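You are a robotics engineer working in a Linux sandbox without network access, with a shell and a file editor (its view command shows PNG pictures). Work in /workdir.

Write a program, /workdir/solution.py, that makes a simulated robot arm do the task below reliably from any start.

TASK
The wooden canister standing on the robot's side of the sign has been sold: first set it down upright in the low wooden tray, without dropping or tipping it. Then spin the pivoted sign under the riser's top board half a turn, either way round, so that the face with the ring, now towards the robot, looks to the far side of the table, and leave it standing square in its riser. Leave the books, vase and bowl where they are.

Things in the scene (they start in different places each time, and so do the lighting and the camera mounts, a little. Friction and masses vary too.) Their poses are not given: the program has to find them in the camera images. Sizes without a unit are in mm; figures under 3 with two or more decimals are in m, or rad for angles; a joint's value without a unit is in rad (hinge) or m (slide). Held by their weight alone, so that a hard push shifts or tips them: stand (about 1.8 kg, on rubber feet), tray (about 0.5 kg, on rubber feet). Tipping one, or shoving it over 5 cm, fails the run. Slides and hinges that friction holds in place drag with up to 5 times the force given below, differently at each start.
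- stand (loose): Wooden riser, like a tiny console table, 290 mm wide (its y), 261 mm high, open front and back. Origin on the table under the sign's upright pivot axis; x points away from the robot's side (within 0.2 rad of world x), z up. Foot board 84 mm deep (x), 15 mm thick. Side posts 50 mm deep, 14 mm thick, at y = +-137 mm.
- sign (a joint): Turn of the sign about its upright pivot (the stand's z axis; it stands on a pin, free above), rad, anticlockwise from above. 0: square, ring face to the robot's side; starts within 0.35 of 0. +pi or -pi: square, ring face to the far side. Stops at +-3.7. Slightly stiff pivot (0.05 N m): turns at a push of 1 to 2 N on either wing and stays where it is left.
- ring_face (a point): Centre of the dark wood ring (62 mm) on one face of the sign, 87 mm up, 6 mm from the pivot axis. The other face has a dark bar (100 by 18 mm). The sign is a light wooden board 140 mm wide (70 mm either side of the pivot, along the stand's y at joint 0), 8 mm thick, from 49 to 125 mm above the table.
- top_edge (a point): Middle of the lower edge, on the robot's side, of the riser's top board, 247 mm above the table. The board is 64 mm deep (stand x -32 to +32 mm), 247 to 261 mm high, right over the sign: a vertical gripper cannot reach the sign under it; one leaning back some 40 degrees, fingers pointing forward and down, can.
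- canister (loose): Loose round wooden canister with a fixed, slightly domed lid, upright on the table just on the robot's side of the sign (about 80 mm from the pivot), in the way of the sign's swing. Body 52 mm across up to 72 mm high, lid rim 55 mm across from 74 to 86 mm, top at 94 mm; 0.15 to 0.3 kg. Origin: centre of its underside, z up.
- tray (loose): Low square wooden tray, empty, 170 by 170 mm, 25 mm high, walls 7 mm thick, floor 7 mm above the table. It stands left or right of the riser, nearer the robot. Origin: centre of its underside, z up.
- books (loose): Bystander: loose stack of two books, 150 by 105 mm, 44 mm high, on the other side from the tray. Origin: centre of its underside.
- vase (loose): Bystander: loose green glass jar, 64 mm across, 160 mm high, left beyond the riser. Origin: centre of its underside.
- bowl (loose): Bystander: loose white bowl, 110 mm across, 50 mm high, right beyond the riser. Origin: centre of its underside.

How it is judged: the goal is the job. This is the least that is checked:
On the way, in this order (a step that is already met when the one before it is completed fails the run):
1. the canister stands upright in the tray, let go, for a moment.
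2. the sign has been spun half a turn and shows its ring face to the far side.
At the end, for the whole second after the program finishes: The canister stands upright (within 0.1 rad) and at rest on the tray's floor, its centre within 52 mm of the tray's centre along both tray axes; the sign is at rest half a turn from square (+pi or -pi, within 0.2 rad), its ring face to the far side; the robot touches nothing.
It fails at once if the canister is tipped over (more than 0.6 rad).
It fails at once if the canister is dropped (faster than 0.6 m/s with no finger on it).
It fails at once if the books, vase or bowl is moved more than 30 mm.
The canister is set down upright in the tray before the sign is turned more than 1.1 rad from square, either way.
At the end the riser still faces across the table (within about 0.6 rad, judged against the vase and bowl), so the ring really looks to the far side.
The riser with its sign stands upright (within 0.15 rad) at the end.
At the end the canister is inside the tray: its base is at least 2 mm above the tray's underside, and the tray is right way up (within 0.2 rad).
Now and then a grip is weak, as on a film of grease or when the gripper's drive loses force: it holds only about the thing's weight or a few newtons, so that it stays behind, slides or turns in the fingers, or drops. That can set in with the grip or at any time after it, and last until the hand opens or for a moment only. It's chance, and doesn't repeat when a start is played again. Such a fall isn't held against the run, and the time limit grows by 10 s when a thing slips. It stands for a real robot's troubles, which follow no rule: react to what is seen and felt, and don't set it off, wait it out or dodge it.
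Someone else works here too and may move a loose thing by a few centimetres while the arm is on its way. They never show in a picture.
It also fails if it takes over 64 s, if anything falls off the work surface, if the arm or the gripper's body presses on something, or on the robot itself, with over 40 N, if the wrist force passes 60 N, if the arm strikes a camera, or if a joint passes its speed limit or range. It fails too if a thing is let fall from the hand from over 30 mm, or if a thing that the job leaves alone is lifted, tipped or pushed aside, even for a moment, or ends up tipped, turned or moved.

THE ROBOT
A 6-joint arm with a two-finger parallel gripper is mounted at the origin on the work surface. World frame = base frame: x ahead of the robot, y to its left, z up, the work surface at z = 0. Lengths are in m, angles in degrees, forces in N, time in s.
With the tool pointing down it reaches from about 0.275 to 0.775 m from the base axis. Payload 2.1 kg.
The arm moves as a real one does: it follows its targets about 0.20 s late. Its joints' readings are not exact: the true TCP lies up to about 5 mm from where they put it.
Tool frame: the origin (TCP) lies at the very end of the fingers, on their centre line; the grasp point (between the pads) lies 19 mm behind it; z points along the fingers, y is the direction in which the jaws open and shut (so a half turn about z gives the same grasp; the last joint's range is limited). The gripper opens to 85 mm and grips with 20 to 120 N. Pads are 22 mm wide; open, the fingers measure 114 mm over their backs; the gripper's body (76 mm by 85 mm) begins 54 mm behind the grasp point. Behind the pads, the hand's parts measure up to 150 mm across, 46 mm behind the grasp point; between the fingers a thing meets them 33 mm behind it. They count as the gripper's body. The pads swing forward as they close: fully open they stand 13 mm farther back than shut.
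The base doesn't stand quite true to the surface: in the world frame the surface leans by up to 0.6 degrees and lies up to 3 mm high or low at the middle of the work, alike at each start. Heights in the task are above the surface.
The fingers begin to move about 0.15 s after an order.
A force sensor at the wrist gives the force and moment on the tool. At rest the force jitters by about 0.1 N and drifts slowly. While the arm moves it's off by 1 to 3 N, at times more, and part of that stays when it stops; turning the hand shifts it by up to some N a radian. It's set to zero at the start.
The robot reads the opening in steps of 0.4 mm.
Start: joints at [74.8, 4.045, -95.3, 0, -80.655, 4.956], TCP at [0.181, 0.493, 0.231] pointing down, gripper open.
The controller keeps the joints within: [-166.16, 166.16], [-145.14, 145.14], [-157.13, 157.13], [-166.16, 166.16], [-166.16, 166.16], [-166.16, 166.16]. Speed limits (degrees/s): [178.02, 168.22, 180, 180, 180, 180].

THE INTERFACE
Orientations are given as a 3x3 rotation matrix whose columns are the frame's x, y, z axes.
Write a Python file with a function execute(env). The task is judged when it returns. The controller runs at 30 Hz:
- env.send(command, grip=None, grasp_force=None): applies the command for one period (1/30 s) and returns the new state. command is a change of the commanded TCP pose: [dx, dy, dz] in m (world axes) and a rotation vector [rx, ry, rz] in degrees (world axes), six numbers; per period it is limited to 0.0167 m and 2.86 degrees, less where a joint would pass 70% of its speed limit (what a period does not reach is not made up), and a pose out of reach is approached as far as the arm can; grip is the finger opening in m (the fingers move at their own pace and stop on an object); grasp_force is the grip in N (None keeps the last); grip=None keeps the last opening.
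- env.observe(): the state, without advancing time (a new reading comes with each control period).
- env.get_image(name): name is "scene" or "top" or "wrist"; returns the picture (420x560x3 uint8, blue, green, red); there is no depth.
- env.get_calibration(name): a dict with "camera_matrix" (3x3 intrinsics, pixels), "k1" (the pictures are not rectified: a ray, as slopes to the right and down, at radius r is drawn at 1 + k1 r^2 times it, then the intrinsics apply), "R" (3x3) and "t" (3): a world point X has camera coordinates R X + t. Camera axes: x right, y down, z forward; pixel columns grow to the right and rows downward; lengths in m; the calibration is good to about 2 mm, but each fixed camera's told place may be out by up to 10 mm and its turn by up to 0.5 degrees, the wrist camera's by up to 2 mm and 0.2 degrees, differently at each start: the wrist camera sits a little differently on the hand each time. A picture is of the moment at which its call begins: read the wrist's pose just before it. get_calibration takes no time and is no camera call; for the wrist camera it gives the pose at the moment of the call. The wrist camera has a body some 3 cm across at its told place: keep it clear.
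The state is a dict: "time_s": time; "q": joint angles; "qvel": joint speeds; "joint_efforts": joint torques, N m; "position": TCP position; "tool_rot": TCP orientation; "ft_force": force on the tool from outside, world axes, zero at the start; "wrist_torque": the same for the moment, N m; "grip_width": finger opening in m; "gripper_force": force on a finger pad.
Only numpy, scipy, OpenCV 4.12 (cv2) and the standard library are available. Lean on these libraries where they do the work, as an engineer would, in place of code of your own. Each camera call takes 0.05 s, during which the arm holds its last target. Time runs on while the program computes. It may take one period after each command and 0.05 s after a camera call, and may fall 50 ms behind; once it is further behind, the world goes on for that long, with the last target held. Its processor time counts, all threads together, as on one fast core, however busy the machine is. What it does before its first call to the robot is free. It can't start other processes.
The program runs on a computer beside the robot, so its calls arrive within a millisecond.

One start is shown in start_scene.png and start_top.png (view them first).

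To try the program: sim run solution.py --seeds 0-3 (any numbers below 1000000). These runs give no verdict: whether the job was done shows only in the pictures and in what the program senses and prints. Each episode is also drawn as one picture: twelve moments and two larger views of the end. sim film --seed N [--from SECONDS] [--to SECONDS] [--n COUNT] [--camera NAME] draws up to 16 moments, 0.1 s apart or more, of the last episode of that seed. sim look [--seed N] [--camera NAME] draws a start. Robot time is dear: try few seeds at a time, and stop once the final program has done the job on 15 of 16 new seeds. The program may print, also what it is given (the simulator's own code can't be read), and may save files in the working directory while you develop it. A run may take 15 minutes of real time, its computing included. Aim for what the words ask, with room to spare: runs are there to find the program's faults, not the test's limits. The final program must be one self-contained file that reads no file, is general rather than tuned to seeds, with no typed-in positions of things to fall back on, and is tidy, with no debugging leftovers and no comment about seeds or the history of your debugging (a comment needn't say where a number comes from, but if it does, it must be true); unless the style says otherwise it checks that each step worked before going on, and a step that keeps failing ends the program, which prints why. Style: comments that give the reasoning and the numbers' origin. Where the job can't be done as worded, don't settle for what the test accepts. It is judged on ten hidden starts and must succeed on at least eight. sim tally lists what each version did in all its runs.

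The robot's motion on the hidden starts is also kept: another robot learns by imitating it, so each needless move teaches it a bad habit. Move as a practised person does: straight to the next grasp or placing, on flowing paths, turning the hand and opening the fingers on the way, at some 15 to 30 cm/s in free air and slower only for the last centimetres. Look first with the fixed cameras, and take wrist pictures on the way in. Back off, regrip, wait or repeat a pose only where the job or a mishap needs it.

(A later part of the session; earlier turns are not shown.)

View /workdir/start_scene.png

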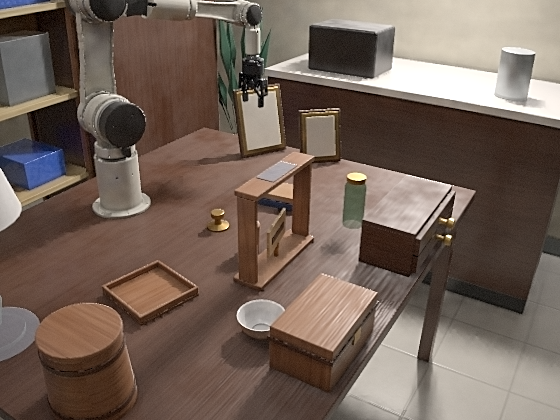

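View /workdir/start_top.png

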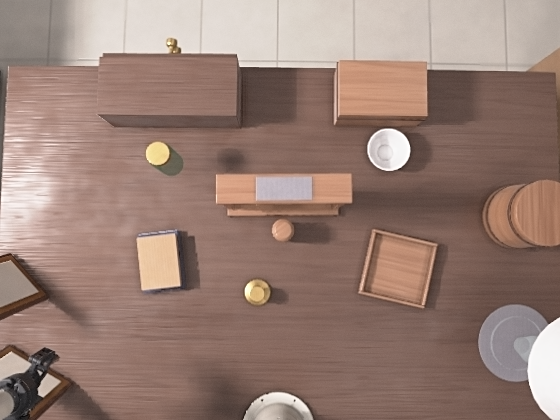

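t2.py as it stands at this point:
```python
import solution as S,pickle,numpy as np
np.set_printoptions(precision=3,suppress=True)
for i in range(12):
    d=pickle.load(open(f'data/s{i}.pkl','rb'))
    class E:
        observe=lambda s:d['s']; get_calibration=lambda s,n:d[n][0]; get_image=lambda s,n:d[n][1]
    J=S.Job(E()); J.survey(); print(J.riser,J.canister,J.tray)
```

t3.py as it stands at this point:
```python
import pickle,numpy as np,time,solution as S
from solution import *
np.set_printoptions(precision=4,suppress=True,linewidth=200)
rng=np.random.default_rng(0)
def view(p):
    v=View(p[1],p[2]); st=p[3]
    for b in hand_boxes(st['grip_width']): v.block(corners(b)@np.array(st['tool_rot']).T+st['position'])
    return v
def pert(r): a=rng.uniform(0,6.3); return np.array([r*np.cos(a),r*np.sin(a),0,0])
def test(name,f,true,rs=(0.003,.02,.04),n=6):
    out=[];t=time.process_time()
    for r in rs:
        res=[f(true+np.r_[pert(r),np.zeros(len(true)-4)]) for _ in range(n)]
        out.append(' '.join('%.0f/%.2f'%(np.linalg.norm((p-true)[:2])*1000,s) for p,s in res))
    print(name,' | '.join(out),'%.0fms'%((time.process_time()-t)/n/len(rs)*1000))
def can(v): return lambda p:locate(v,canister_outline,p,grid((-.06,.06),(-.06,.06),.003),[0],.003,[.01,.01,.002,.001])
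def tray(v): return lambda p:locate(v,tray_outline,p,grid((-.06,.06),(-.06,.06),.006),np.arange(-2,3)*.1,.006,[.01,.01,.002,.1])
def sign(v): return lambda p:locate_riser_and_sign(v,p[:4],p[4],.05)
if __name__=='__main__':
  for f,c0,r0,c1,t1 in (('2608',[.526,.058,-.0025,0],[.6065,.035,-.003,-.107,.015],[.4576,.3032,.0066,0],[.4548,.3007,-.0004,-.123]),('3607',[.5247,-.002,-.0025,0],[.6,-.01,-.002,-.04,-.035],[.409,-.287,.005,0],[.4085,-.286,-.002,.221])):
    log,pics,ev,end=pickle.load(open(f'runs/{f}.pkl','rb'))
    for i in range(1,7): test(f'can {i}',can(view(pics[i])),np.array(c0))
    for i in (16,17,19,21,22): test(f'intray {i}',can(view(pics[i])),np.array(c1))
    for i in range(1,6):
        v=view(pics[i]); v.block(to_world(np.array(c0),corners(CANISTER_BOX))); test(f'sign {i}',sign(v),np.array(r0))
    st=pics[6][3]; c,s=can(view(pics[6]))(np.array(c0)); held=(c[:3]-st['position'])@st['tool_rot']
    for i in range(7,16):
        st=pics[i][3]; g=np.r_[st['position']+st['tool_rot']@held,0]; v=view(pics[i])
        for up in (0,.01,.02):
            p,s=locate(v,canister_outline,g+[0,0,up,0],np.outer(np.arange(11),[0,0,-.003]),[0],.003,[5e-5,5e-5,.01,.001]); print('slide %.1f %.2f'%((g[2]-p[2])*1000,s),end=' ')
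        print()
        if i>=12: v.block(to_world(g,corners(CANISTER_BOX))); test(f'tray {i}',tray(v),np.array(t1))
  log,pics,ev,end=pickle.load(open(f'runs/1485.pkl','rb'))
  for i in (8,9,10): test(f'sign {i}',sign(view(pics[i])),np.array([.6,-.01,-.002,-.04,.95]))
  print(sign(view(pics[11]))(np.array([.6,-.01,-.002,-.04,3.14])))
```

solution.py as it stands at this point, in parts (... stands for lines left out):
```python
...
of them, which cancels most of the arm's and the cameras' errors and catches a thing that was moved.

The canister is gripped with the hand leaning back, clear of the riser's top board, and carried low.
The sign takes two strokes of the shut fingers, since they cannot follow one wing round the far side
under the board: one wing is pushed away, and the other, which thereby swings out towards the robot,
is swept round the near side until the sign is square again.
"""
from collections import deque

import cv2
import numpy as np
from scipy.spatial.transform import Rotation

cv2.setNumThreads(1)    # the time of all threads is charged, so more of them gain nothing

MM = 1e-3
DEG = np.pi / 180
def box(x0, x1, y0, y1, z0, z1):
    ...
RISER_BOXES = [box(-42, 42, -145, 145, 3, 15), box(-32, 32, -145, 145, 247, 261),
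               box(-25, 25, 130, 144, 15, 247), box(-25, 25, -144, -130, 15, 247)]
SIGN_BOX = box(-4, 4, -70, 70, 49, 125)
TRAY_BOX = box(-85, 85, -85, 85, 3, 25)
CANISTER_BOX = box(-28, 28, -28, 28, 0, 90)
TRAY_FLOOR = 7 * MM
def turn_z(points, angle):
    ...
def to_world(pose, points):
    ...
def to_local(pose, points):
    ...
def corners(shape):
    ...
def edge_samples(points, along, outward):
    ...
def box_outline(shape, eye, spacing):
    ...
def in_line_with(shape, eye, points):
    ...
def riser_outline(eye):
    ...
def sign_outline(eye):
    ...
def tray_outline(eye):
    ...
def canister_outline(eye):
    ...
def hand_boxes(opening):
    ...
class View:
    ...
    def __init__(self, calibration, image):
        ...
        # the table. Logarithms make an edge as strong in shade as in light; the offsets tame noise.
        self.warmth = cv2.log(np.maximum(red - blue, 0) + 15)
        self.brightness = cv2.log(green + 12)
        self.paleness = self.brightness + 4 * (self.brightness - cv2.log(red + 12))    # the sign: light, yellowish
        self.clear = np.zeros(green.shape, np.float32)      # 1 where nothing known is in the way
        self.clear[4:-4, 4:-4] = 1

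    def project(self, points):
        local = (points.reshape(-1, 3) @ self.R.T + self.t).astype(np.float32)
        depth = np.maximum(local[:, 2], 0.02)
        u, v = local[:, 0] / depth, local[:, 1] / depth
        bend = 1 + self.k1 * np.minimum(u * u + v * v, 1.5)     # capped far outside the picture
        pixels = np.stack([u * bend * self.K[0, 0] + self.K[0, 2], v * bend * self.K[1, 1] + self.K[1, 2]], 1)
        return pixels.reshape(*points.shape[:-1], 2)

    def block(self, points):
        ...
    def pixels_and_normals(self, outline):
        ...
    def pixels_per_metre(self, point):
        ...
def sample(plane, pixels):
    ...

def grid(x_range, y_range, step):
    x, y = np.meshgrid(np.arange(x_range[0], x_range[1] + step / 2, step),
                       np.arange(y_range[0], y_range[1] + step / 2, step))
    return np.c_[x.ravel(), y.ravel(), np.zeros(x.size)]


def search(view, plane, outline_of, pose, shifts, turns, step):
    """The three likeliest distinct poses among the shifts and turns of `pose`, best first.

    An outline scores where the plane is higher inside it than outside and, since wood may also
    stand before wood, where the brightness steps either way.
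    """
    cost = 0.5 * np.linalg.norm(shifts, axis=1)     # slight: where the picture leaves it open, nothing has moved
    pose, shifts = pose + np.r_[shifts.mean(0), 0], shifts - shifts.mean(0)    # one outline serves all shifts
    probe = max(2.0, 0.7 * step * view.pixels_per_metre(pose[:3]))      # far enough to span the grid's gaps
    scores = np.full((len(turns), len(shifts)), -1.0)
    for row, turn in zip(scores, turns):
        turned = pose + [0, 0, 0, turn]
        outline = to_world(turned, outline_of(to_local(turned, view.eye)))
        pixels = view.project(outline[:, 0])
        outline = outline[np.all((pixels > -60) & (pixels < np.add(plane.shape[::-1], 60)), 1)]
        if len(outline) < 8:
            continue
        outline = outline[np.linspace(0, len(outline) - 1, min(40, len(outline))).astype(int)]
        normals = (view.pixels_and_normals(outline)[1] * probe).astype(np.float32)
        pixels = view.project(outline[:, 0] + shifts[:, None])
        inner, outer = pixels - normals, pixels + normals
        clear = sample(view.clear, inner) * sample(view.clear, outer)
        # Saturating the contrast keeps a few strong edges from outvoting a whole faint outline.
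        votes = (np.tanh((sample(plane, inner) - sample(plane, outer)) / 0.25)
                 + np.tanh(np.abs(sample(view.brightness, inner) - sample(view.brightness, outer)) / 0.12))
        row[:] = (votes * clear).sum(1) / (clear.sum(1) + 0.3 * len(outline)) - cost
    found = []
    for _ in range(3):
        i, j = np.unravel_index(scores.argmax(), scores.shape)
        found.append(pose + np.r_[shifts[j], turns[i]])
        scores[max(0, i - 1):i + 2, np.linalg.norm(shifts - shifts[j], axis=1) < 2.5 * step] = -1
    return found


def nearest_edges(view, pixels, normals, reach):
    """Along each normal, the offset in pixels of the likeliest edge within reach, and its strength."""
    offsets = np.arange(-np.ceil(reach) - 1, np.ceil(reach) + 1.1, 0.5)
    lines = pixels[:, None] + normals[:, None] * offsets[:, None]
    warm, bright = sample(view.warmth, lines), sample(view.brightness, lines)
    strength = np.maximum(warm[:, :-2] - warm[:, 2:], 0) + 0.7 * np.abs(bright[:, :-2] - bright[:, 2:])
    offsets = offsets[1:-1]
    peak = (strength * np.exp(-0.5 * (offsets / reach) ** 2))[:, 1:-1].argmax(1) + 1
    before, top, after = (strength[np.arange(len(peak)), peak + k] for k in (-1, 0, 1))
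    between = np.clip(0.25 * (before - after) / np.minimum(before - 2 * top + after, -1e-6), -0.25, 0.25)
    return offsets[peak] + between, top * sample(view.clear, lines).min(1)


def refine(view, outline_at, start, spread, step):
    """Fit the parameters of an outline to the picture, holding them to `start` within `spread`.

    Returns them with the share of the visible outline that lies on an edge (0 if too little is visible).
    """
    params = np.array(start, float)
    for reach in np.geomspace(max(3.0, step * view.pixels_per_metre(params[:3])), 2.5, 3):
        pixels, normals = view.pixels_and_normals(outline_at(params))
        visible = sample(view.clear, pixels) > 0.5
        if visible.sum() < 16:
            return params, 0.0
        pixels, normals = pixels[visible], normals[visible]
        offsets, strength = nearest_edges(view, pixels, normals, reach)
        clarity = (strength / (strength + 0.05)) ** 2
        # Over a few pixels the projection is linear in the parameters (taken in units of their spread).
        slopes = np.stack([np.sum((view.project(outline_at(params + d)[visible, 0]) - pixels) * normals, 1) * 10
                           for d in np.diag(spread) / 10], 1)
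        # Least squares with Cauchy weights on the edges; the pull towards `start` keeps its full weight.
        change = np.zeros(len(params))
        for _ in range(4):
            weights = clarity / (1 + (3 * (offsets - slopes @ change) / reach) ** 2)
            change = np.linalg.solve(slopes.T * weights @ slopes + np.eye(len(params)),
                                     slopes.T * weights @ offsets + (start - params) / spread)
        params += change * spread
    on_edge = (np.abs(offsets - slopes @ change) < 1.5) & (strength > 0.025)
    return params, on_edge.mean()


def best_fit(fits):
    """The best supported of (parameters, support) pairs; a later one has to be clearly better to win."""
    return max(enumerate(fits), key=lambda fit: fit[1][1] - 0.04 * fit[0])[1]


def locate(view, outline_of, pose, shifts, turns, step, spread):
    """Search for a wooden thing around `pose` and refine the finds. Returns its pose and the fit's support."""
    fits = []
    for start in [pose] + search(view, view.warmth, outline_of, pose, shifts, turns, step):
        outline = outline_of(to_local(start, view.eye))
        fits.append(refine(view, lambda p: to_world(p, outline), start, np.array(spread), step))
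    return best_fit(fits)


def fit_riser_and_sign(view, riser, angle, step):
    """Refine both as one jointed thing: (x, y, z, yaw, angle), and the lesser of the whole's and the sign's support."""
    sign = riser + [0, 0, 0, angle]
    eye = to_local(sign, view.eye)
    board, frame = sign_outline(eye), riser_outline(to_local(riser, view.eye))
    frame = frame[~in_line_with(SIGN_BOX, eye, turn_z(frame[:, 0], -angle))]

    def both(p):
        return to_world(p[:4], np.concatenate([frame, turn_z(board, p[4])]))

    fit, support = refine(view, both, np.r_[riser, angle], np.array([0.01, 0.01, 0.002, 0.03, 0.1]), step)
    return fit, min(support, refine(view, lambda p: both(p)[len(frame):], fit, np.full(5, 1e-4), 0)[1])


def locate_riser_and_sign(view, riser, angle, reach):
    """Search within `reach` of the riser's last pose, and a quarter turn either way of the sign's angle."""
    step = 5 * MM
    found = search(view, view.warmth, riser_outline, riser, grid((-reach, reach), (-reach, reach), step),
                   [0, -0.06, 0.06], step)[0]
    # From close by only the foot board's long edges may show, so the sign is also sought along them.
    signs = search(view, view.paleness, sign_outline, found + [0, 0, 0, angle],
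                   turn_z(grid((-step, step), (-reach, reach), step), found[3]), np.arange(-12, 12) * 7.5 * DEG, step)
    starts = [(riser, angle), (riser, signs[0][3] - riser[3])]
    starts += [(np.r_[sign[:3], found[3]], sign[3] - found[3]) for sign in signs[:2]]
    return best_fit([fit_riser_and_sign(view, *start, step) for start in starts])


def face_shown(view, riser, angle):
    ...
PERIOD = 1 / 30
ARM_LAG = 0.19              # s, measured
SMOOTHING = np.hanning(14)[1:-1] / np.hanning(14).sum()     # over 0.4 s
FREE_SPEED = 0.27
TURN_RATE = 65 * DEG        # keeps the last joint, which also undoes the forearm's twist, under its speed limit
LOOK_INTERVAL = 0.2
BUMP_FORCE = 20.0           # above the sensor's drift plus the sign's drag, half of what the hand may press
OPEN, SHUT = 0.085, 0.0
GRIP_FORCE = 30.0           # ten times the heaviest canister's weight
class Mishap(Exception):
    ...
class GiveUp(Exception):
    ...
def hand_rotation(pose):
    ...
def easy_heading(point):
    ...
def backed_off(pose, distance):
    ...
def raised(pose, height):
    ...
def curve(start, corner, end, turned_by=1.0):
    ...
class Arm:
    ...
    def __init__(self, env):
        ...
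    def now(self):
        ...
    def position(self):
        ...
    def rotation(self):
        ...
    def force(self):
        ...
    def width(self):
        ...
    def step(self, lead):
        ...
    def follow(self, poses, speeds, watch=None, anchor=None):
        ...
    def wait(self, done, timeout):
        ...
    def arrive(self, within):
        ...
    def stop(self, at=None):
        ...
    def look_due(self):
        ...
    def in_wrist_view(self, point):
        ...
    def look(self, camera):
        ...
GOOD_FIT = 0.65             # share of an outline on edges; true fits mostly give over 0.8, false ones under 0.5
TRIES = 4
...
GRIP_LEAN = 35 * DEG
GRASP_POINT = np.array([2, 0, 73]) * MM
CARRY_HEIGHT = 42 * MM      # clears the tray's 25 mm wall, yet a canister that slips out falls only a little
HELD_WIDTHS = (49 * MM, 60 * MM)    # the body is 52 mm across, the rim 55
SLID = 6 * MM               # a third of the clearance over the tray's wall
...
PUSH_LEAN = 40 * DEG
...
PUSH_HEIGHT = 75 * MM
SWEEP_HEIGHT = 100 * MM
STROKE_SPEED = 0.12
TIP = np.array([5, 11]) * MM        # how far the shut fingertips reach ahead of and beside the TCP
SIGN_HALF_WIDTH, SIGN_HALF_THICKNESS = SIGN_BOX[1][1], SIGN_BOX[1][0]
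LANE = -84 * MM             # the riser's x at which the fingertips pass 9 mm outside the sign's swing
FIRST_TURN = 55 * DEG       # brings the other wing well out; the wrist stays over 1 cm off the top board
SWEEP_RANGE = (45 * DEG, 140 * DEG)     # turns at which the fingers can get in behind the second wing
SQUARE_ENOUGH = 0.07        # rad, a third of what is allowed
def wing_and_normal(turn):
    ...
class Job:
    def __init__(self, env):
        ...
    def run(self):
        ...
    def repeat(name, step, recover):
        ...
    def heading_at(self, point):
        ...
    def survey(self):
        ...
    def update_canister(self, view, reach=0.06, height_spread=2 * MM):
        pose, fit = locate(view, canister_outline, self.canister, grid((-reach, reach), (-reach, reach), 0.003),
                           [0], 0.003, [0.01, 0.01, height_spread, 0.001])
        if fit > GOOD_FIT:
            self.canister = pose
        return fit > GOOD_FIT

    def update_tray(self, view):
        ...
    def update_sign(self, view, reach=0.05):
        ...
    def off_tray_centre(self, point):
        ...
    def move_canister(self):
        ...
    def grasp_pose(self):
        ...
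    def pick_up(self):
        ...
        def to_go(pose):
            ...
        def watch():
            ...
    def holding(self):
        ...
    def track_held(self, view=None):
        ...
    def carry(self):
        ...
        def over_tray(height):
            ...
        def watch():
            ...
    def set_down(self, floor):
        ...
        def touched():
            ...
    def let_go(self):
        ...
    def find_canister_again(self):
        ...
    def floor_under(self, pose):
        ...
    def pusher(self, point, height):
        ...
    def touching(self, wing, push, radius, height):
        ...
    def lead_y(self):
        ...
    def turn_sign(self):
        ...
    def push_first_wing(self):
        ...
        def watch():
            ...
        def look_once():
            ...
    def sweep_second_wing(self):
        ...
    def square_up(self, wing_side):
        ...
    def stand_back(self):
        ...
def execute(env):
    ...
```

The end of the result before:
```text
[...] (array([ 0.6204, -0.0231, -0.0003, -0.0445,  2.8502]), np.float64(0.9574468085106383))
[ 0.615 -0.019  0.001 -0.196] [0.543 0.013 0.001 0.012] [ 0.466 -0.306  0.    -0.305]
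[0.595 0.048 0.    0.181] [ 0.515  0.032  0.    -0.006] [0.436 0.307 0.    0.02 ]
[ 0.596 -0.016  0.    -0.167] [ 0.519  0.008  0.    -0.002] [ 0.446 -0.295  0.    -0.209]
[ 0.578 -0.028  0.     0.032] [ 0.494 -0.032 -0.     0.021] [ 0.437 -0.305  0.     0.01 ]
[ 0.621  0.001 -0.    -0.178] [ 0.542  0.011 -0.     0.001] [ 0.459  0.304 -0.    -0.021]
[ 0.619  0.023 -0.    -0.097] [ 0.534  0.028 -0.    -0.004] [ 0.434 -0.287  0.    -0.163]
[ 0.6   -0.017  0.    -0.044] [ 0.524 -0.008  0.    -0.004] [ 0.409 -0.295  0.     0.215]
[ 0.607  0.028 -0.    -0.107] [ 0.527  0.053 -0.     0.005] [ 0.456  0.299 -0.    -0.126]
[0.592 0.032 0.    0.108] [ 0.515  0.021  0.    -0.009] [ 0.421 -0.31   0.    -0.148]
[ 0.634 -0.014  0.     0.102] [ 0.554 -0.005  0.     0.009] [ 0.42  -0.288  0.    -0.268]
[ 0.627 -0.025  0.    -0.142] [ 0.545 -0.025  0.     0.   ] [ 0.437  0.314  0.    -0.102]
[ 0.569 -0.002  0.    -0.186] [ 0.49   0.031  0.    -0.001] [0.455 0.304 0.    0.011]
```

```bash
cd /workdir; python3 - <<'E'
s=open('solution.py').read()
def rep(a,b):
    global s
    assert a in s,a
    s=s.replace(a,b)
rep('''from collections import deque
''','''from collections import deque
from functools import cached_property
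''')
rep('''    def project(self, points):''','''    @cached_property
    def creases(self):
        """For each of 8 directions, how clearly (0 to 1) the brightness steps along it and not sideways.

        At half resolution, each cell holding the most that is found within about 2 pixels.
        """
        gx, gy = (cv2.Sobel(self.brightness, -1, dx, 1 - dx, scale=1 / 8) for dx in (1, 0))
        steps = [np.abs(cv2.addWeighted(gx, np.cos(a), gy, np.sin(a), 0)) for a in np.arange(8) * np.pi / 8]
        maps = np.stack([cv2.dilate(cv2.addWeighted(steps[k], 1, steps[k - 4], -2, 0), None)[::2, ::2]
                         for k in range(8)]).clip(0)
        return maps / (maps + 0.015)

    def project(self, points):''')
a=s.index("def search("); b=s.index("def nearest_edges")
s=s[:a]+'''def contrast_votes(view, plane, pixels, normals, probe):
    """Whether the plane is higher inside an outline than outside; saturated, so no few points outvote the rest."""
    return np.tanh((sample(plane, pixels - probe * normals) - sample(plane, pixels + probe * normals)) / 0.25)


def crease_votes(view, pixels, normals):
    """Whether any edge runs the outline's way: all there is to go by where wood stands before wood."""
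    direction = np.round(np.arctan2(normals[:, 1], normals[:, 0]) * 8 / np.pi).astype(int) % 8
    _, rows, columns = view.creases.shape
    cells = (pixels / 2 + 0.5).astype(int)
    return view.creases[direction, cells[..., 1].clip(0, rows - 1), cells[..., 0].clip(0, columns - 1)]


def search(view, plane, outline_of, pose, shifts, turns, step):
    """The two likeliest distinct poses among the shifts and turns of `pose`, best first.

    The thing is taken to be higher than its background in `plane`; with no plane, its edges are sought.
    """
    cost = 0.3 * np.linalg.norm(shifts, axis=1)     # slight: where the picture leaves it open, nothing has moved
    pose, shifts = pose + np.r_[shifts.mean(0), 0], shifts - shifts.mean(0)    # one outline serves all shifts
    probe = max(2.0, 0.8 * step * view.pixels_per_metre(pose[:3]))      # far enough to span the grid's gaps
    scores = np.full((len(turns), len(shifts)), -1.0)
    for row, turn in zip(scores, turns):
        turned = pose + [0, 0, 0, turn]
        outline = to_world(turned, outline_of(to_local(turned, view.eye)))
        pixels = view.project(outline[:, 0])
        outline = outline[np.all((pixels > -60) & (pixels < np.add(view.clear.shape[::-1], 60)), 1)]
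        if len(outline) < 8:
            continue
        outline = outline[np.linspace(0, len(outline) - 1, min(40, len(outline))).astype(int)]
        normals = view.pixels_and_normals(outline)[1].astype(np.float32)
        pixels = view.project(outline[:, 0] + shifts[:, None])
        clear = sample(view.clear, pixels - probe * normals) * sample(view.clear, pixels + probe * normals)
        votes = crease_votes(view, pixels, normals) if plane is None else contrast_votes(plane, pixels, normals, probe)
        row[:] = (votes * clear).sum(1) / (clear.sum(1) + 0.3 * len(outline)) - cost
    found = []
    for _ in range(2):
        i, j = np.unravel_index(scores.argmax(), scores.shape)
        found.append(pose + np.r_[shifts[j], turns[i]])
        scores[max(0, i - 1):i + 2, np.linalg.norm(shifts - shifts[j], axis=1) < 2.5 * step] = -1
    return found


'''.replace("def contrast_votes(view, ","def contrast_votes(")+s[b:]
rep('''    for start in [pose] + search(view, view.warmth, outline_of, pose, shifts, turns, step):
''','''    planes = (view.warmth, None) if outline_of is canister_outline else (view.warmth,)    # it ends up on wood
    for start in [pose] + [p for plane in planes for p in search(view, plane, outline_of, pose, shifts, turns, step)]:
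''')
rep("fit[1][1] - 0.04 * fit[0]","fit[1][1] + 0.04 * (fit[0] == 0)")
rep("a later one has to be clearly better to win","the first, which is 'not moved', wins a near tie")
rep('''    for reach in np.geomspace(max(3.0, step * view.pixels_per_metre(params[:3])), 2.5, 3):''','''    scale = view.pixels_per_metre(params[:3] + [0, 0, 0.08])
    tolerance = max(1.5, 0.8 * MM * scale)      # the models' own error: rounded edges, a faceted lid
    for reach in np.geomspace(max(2 * tolerance, step * scale), 1.5 * tolerance, 4):''')
rep("< 1.5) & (strength","< tolerance) & (strength")
rep("    return params, on_edge.mean()","    return params, on_edge.sum() / max(visible.sum(), needed * len(visible))")
rep("def refine(view, outline_at, start, spread, step):","def refine(view, outline_at, start, spread, step, needed=0.2):")
rep("that lies on an edge (0 if too little is visible).","that lies on an edge, marked down if less\n    than the `needed` share of the outline is visible.")
rep("np.full(5, 1e-4), 0)[1])","np.full(5, 1e-4), 0, needed=0.55)[1])")
rep("for sign in signs[:2]]","for sign in signs]")
rep('''grid((-reach, reach), (-reach, reach), 0.003),
                           [0], 0.003,''','''grid((-reach, reach), (-reach, reach), 0.0025),
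                           [0], 0.0025,''')
open('solution.py','w').write(s)
E
sed -i 's/(-.06,.06),.003),\[0\],.003/(-.06,.06),.0025),[0],.0025/' t3.py; OMP_NUM_THREADS=1 python3 t3.py | grep -v slide; python3 t2.py
```

```text
can 1 1/0.90 1/0.89 1/0.89 1/0.88 1/0.88 1/0.88 | 1/0.90 1/0.89 1/0.88 1/0.89 1/0.89 1/0.89 | 1/0.90 1/0.90 1/0.90 1/0.89 1/0.92 1/0.89 23ms
can 2 0/0.93 0/0.94 0/0.93 0/0.93 0/0.92 0/0.92 | 0/0.94 0/0.93 0/0.93 0/0.93 0/0.94 0/0.93 | 0/0.93 0/0.93 0/0.93 0/0.94 0/0.94 0/0.94 23ms
can 3 0/0.96 0/0.96 0/0.96 0/0.96 0/0.96 0/0.96 | 0/0.96 0/0.96 0/0.96 0/0.96 0/0.96 0/0.96 | 0/0.96 0/0.96 0/0.96 0/0.96 0/0.96 0/0.96 23ms
can 4 0/0.93 0/0.94 0/0.92 0/0.93 0/0.93 0/0.94 | 0/0.92 0/0.90 0/0.93 0/0.93 0/0.93 0/0.92 | 0/0.93 0/0.93 0/0.92 0/0.93 0/0.92 0/0.93 24ms
can 5 1/0.95 1/0.96 1/0.95 1/0.95 1/0.95 1/0.95 | 1/0.95 1/0.96 1/0.95 1/0.96 1/0.96 1/0.95 | 1/0.95 1/0.95 1/0.95 1/0.95 1/0.95 1/0.95 23ms
can 6 1/0.90 1/0.90 1/0.90 1/0.95 1/0.95 1/0.95 | 1/0.95 79/0.50 1/0.95 1/0.90 1/0.90 1/0.90 | 1/0.90 1/0.90 1/0.90 13/0.44 1/0.90 1/0.95 22ms
intray 16 1/0.95 1/0.91 1/0.91 1/0.93 1/0.91 1/0.93 | 1/0.88 10/0.54 1/0.91 24/0.72 24/0.74 24/0.74 | 10/0.54 1/0.93 1/0.93 1/0.91 1/0.88 1/0.91 24ms
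intray 17 1/0.88 1/0.90 1/0.90 1/0.90 1/0.92 1/0.93 | 1/0.92 1/0.92 1/0.92 1/0.89 1/0.90 1/0.92 | 1/0.92 1/0.93 1/0.90 1/0.90 1/0.89 1/0.90 23ms
intray 19 1/0.82 1/0.85 1/0.86 1/0.86 1/0.81 1/0.83 | 1/0.88 1/0.81 1/0.83 1/0.83 1/0.83 1/0.86 | 1/0.83 1/0.81 1/0.85 1/0.82 1/0.82 1/0.82 23ms
intray 21 2/0.91 2/0.95 2/0.95 2/0.93 2/0.93 2/0.97 | 2/0.95 2/0.95 2/0.95 2/0.89 2/0.95 2/0.95 | 2/0.95 2/0.95 2/0.93 2/0.90 2/0.91 2/0.91 22ms
intray 22 2/0.95 2/0.93 2/0.93 2/0.95 2/0.93 2/0.93 | 2/0.95 2/0.95 2/0.95 2/0.95 2/0.93 2/0.95 | 2/0.95 2/0.95 2/0.95 2/0.95 2/0.95 2/0.95 22ms
sign 1 25/0.31 26/0.34 45/0.31 70/0.28 2/0.00 70/0.28 | 16/0.34 21/0.31 22/0.00 63/0.40 19/0.17 20/0.00 | 49/0.31 40/0.11 31/0.34 42/0.00 67/0.37 47/0.31 33ms
sign 2 2/0.71 1/0.71 2/0.71 2/0.71 2/0.71 2/0.71 | 1/0.68 1/0.71 1/0.71 1/0.68 1/0.71 2/0.71 | 1/0.68 2/0.71 2/0.71 3/0.62 2/0.71 2/0.71 38ms
sign 3 1/0.87 1/0.84 0/0.84 0/0.79 1/0.86 1/0.87 | 0/0.82 0/0.80 0/0.85 0/0.82 1/0.85 0/0.84 | 50/0.48 0/0.85 1/0.87 0/0.78 0/0.81 1/0.86 38ms
sign 4 0/0.76 0/0.81 0/0.76 0/0.76 0/0.77 0/0.79 | 0/0.77 0/0.76 0/0.76 0/0.78 0/0.77 0/0.78 | 0/0.78 0/0.78 0/0.78 0/0.77 0/0.75 0/0.77 39ms
sign 5 0/0.87 0/0.85 0/0.85 0/0.80 0/0.86 0/0.89 | 0/0.81 46/0.47 0/0.86 0/0.87 0/0.87 0/0.84 | 0/0.80 0/0.81 0/0.86 0/0.87 0/0.86 0/0.82 37ms
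tray 12 11/1.00 2/1.00 2/1.00 2/1.00 1/1.00 1/1.00 | 21/1.00 32/0.94 31/0.94 32/0.94 1/0.94 8/0.94 | 1/1.00 28/1.00 8/0.94 8/1.00 19/1.00 19/1.00 11ms
tray 13 0/0.93 0/0.93 0/0.93 0/0.93 0/0.93 0/0.93 | 29/0.93 0/0.93 9/0.91 0/0.93 29/0.89 0/0.93 | 0/0.93 0/0.93 0/0.93 0/0.93 0/0.93 0/0.93 12ms
tray 14 0/0.97 0/0.97 0/0.97 0/0.97 0/0.97 0/0.97 | 0/0.97 0/0.97 0/0.97 0/0.97 0/0.97 0/0.97 | 0/0.97 0/0.97 0/0.97 0/0.97 0/0.97 0/0.97 12ms
tray 15 0/1.00 0/1.00 0/1.00 0/1.00 0/1.00 0/1.00 | 0/1.00 0/1.00 0/1.00 0/1.00 13/0.97 0/1.00 | 0/1.00 0/1.00 0/1.00 0/1.00 0/1.00 0/1.00 12ms
can 1 1/0.82 1/0.82 1/0.82 1/0.81 1/0.83 1/0.82 | 1/0.83 1/0.85 1/0.85 1/0.83 1/0.85 1/0.82 | 1/0.85 1/0.83 1/0.83 1/0.83 1/0.83 1/0.85 22ms
can 2 1/0.94 1/0.96 1/0.93 1/0.93 1/0.92 1/0.94 | 1/0.96 1/0.94 1/0.93 1/0.94 1/0.94 1/0.94 | 1/0.94 1/0.96 1/0.94 1/0.94 1/0.94 1/0.96 21ms
can 3 0/0.96 0/0.97 0/0.99 0/1.00 0/0.97 0/0.99 | 0/0.97 0/0.96 0/0.99 0/0.99 0/0.96 0/0.97 | 0/0.99 0/0.99 0/0.97 0/0.96 0/0.99 0/0.96 23ms
can 4 0/1.00 0/1.00 0/1.00 0/1.00 0/1.00 0/1.00 | 0/1.00 0/1.00 0/1.00 0/1.00 0/1.00 0/1.00 | 0/1.00 0/1.00 0/1.00 0/1.00 0/1.00 0/1.00 22ms
can 5 1/0.96 1/0.98 1/0.98 1/0.98 1/0.98 1/0.96 | 1/0.98 1/0.98 1/0.98 1/0.98 1/0.96 1/0.98 | 1/0.98 1/0.98 1/0.96 1/0.96 1/0.96 1/0.98 21ms
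can 6 2/0.90 2/0.90 2/0.90 2/0.90 3/0.60 2/0.90 | 2/0.90 2/0.90 2/0.90 73/0.40 2/0.90 73/0.42 | 71/0.42 20/0.35 2/0.90 20/0.57 73/0.44 100/0.49 21ms
intray 16 2/0.91 2/0.88 2/0.91 2/0.88 2/0.86 2/0.91 | 2/0.88 2/0.88 2/0.86 2/0.91 2/0.86 2/0.91 | 2/0.88 6/0.40 2/0.88 2/0.88 2/0.88 2/0.88 20ms
intray 17 2/0.79 2/0.78 2/0.76 2/0.76 2/0.75 2/0.76 | 2/0.78 2/0.76 2/0.76 2/0.76 2/0.79 2/0.78 | 2/0.79 2/0.76 2/0.75 2/0.78 2/0.75 2/0.74 21ms
intray 19 1/0.82 2/0.83 2/0.76 1/0.81 1/0.81 1/0.81 | 2/0.81 1/0.81 1/0.82 1/0.81 1/0.82 1/0.79 | 1/0.79 1/0.81 1/0.79 1/0.79 1/0.81 1/0.81 21ms
intray 21 2/0.71 2/0.75 1/0.81 1/0.82 1/0.81 2/0.74 | 1/0.75 1/0.81 1/0.81 1/0.75 1/0.79 2/0.72 | 1/0.79 1/0.82 1/0.82 1/0.81 1/0.79 2/0.74 22ms
intray 22 2/0.78 2/0.78 4/0.53 2/0.80 2/0.78 2/0.80 | 2/0.80 2/0.80 2/0.78 2/0.78 2/0.80 2/0.78 | 2/0.78 2/0.80 2/0.80 2/0.80 2/0.80 2/0.78 20ms
sign 1 1/0.51 1/0.51 1/0.51 1/0.51 1/0.51 1/0.51 | 1/0.51 26/0.45 1/0.51 1/0.51 1/0.51 1/0.51 | 1/0.45 1/0.45 1/0.51 1/0.51 1/0.48 1/0.51 34ms
sign 2 0/0.80 0/0.77 0/0.80 0/0.77 0/0.77 0/0.77 | 0/0.77 0/0.80 0/0.80 0/0.80 0/0.77 0/0.77 | 0/0.80 0/0.80 0/0.77 0/0.80 0/0.80 0/0.77 37ms
sign 3 0/0.80 0/0.80 0/0.80 0/0.80 0/0.80 0/0.78 | 0/0.78 0/0.80 0/0.78 0/0.80 0/0.80 0/0.80 | 0/0.78 0/0.80 0/0.78 0/0.80 0/0.80 0/0.80 38ms
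sign 4 0/0.87 0/0.87 0/0.87 0/0.87 0/0.87 0/0.87 | 0/0.87 0/0.87 0/0.87 0/0.87 0/0.87 0/0.87 | 0/0.87 0/0.87 0/0.87 0/0.89 0/0.87 0/0.87 38ms
sign 5 1/0.85 1/0.84 1/0.85 1/0.84 1/0.84 1/0.84 | 1/0.83 1/0.84 1/0.85 1/0.84 1/0.83 1/0.85 | 1/0.84 1/0.85 1/0.85 1/0.84 1/0.83 1/0.84 37ms
tray 12 3/0.00 3/0.00 3/0.00 3/0.00 3/0.00 3/0.00 | 20/0.00 20/0.00 20/0.00 20/0.00 20/0.00 20/0.00 | 40/0.00 40/0.00 40/0.00 40/0.00 40/0.00 40/0.00 5ms
tray 13 3/0.00 3/0.00 3/0.00 3/0.00 3/0.00 3/0.00 | 20/0.00 20/0.00 20/0.00 20/0.00 20/0.00 20/0.00 | 40/0.00 40/0.00 40/0.00 40/0.00 40/0.00 40/0.00 6ms
tray 14 1/1.00 1/1.00 1/1.00 1/1.00 1/1.00 1/1.00 | 1/1.00 1/1.00 1/1.00 1/1.00 1/1.00 1/1.00 | 1/1.00 1/1.00 1/1.00 1/1.00 1/1.00 1/1.00 10ms
tray 15 1/1.00 1/1.00 1/1.00 1/1.00 1/1.00 1/1.00 | 1/1.00 1/1.00 1/1.00 1/1.00 1/1.00 1/1.00 | 1/1.00 1/1.00 1/1.00 1/1.00 1/1.00 1/1.00 14ms
sign 8 3/0.56 9/0.69 3/0.58 1/0.62 3/0.56 1/0.62 | 15/0.63 1/0.60 1/0.60 1/0.60 13/0.51 1/0.60 | 1/0.60 1/0.60 44/0.49 1/0.60 1/0.60 1/0.62 40ms
sign 9 5/0.62 0/0.56 34/0.62 0/0.53 1/0.78 5/0.60 | 22/0.42 30/0.60 1/0.78 26/0.34 2/0.85 21/0.33 | 77/0.45 1/0.76 15/0.46 1/0.76 37/0.46 15/0.46 38ms
sign 10 7/0.37 18/0.51 1/0.34 21/0.79 23/0.81 18/0.51 | 23/0.81 23/0.81 23/0.81 23/0.81 7/0.37 7/0.37 | 23/0.81 18/0.51 23/0.81 18/0.51 15/0.45 7/0.37 36ms
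(array([ 0.6205, -0.0232, -0.0003, -0.0449,  2.8507]), np.float64(0.9571428571428572))
[ 0.615 -0.018  0.001 -0.197] [0.542 0.014 0.001 0.013] [ 0.466 -0.306  0.    -0.304]
[0.595 0.048 0.    0.181] [ 0.515  0.032  0.    -0.003] [0.436 0.307 0.    0.021]
[ 0.596 -0.015  0.    -0.167] [ 0.519  0.008  0.    -0.001] [ 0.446 -0.295  0.    -0.21 ]
[ 0.578 -0.028  0.     0.032] [ 0.494 -0.032  0.     0.019] [ 0.437 -0.305  0.     0.01 ]
[ 0.621  0.001 -0.    -0.179] [ 0.542  0.011 -0.    -0.002] [ 0.459  0.304 -0.    -0.021]
[ 0.619  0.023 -0.    -0.097] [ 0.534  0.028 -0.    -0.004] [ 0.434 -0.287  0.    -0.164]
[ 0.6   -0.017  0.    -0.044] [ 0.524 -0.008  0.    -0.004] [ 0.409 -0.295  0.     0.215]
[ 0.607  0.028 -0.    -0.106] [ 0.527  0.053 -0.     0.003] [ 0.456  0.299 -0.    -0.128]
[0.592 0.032 0.    0.108] [ 0.515  0.021  0.    -0.008] [ 0.421 -0.31   0.    -0.148]
[ 0.634 -0.014  0.     0.102] [ 0.554 -0.005  0.     0.008] [ 0.42  -0.288  0.    -0.268]
[ 0.627 -0.025  0.    -0.142] [ 0.545 -0.025  0.    -0.   ] [ 0.437  0.314  0.    -0.102]
[ 0.569 -0.002  0.    -0.186] [ 0.49   0.032  0.    -0.001] [0.455 0.304 0.    0.012]
```

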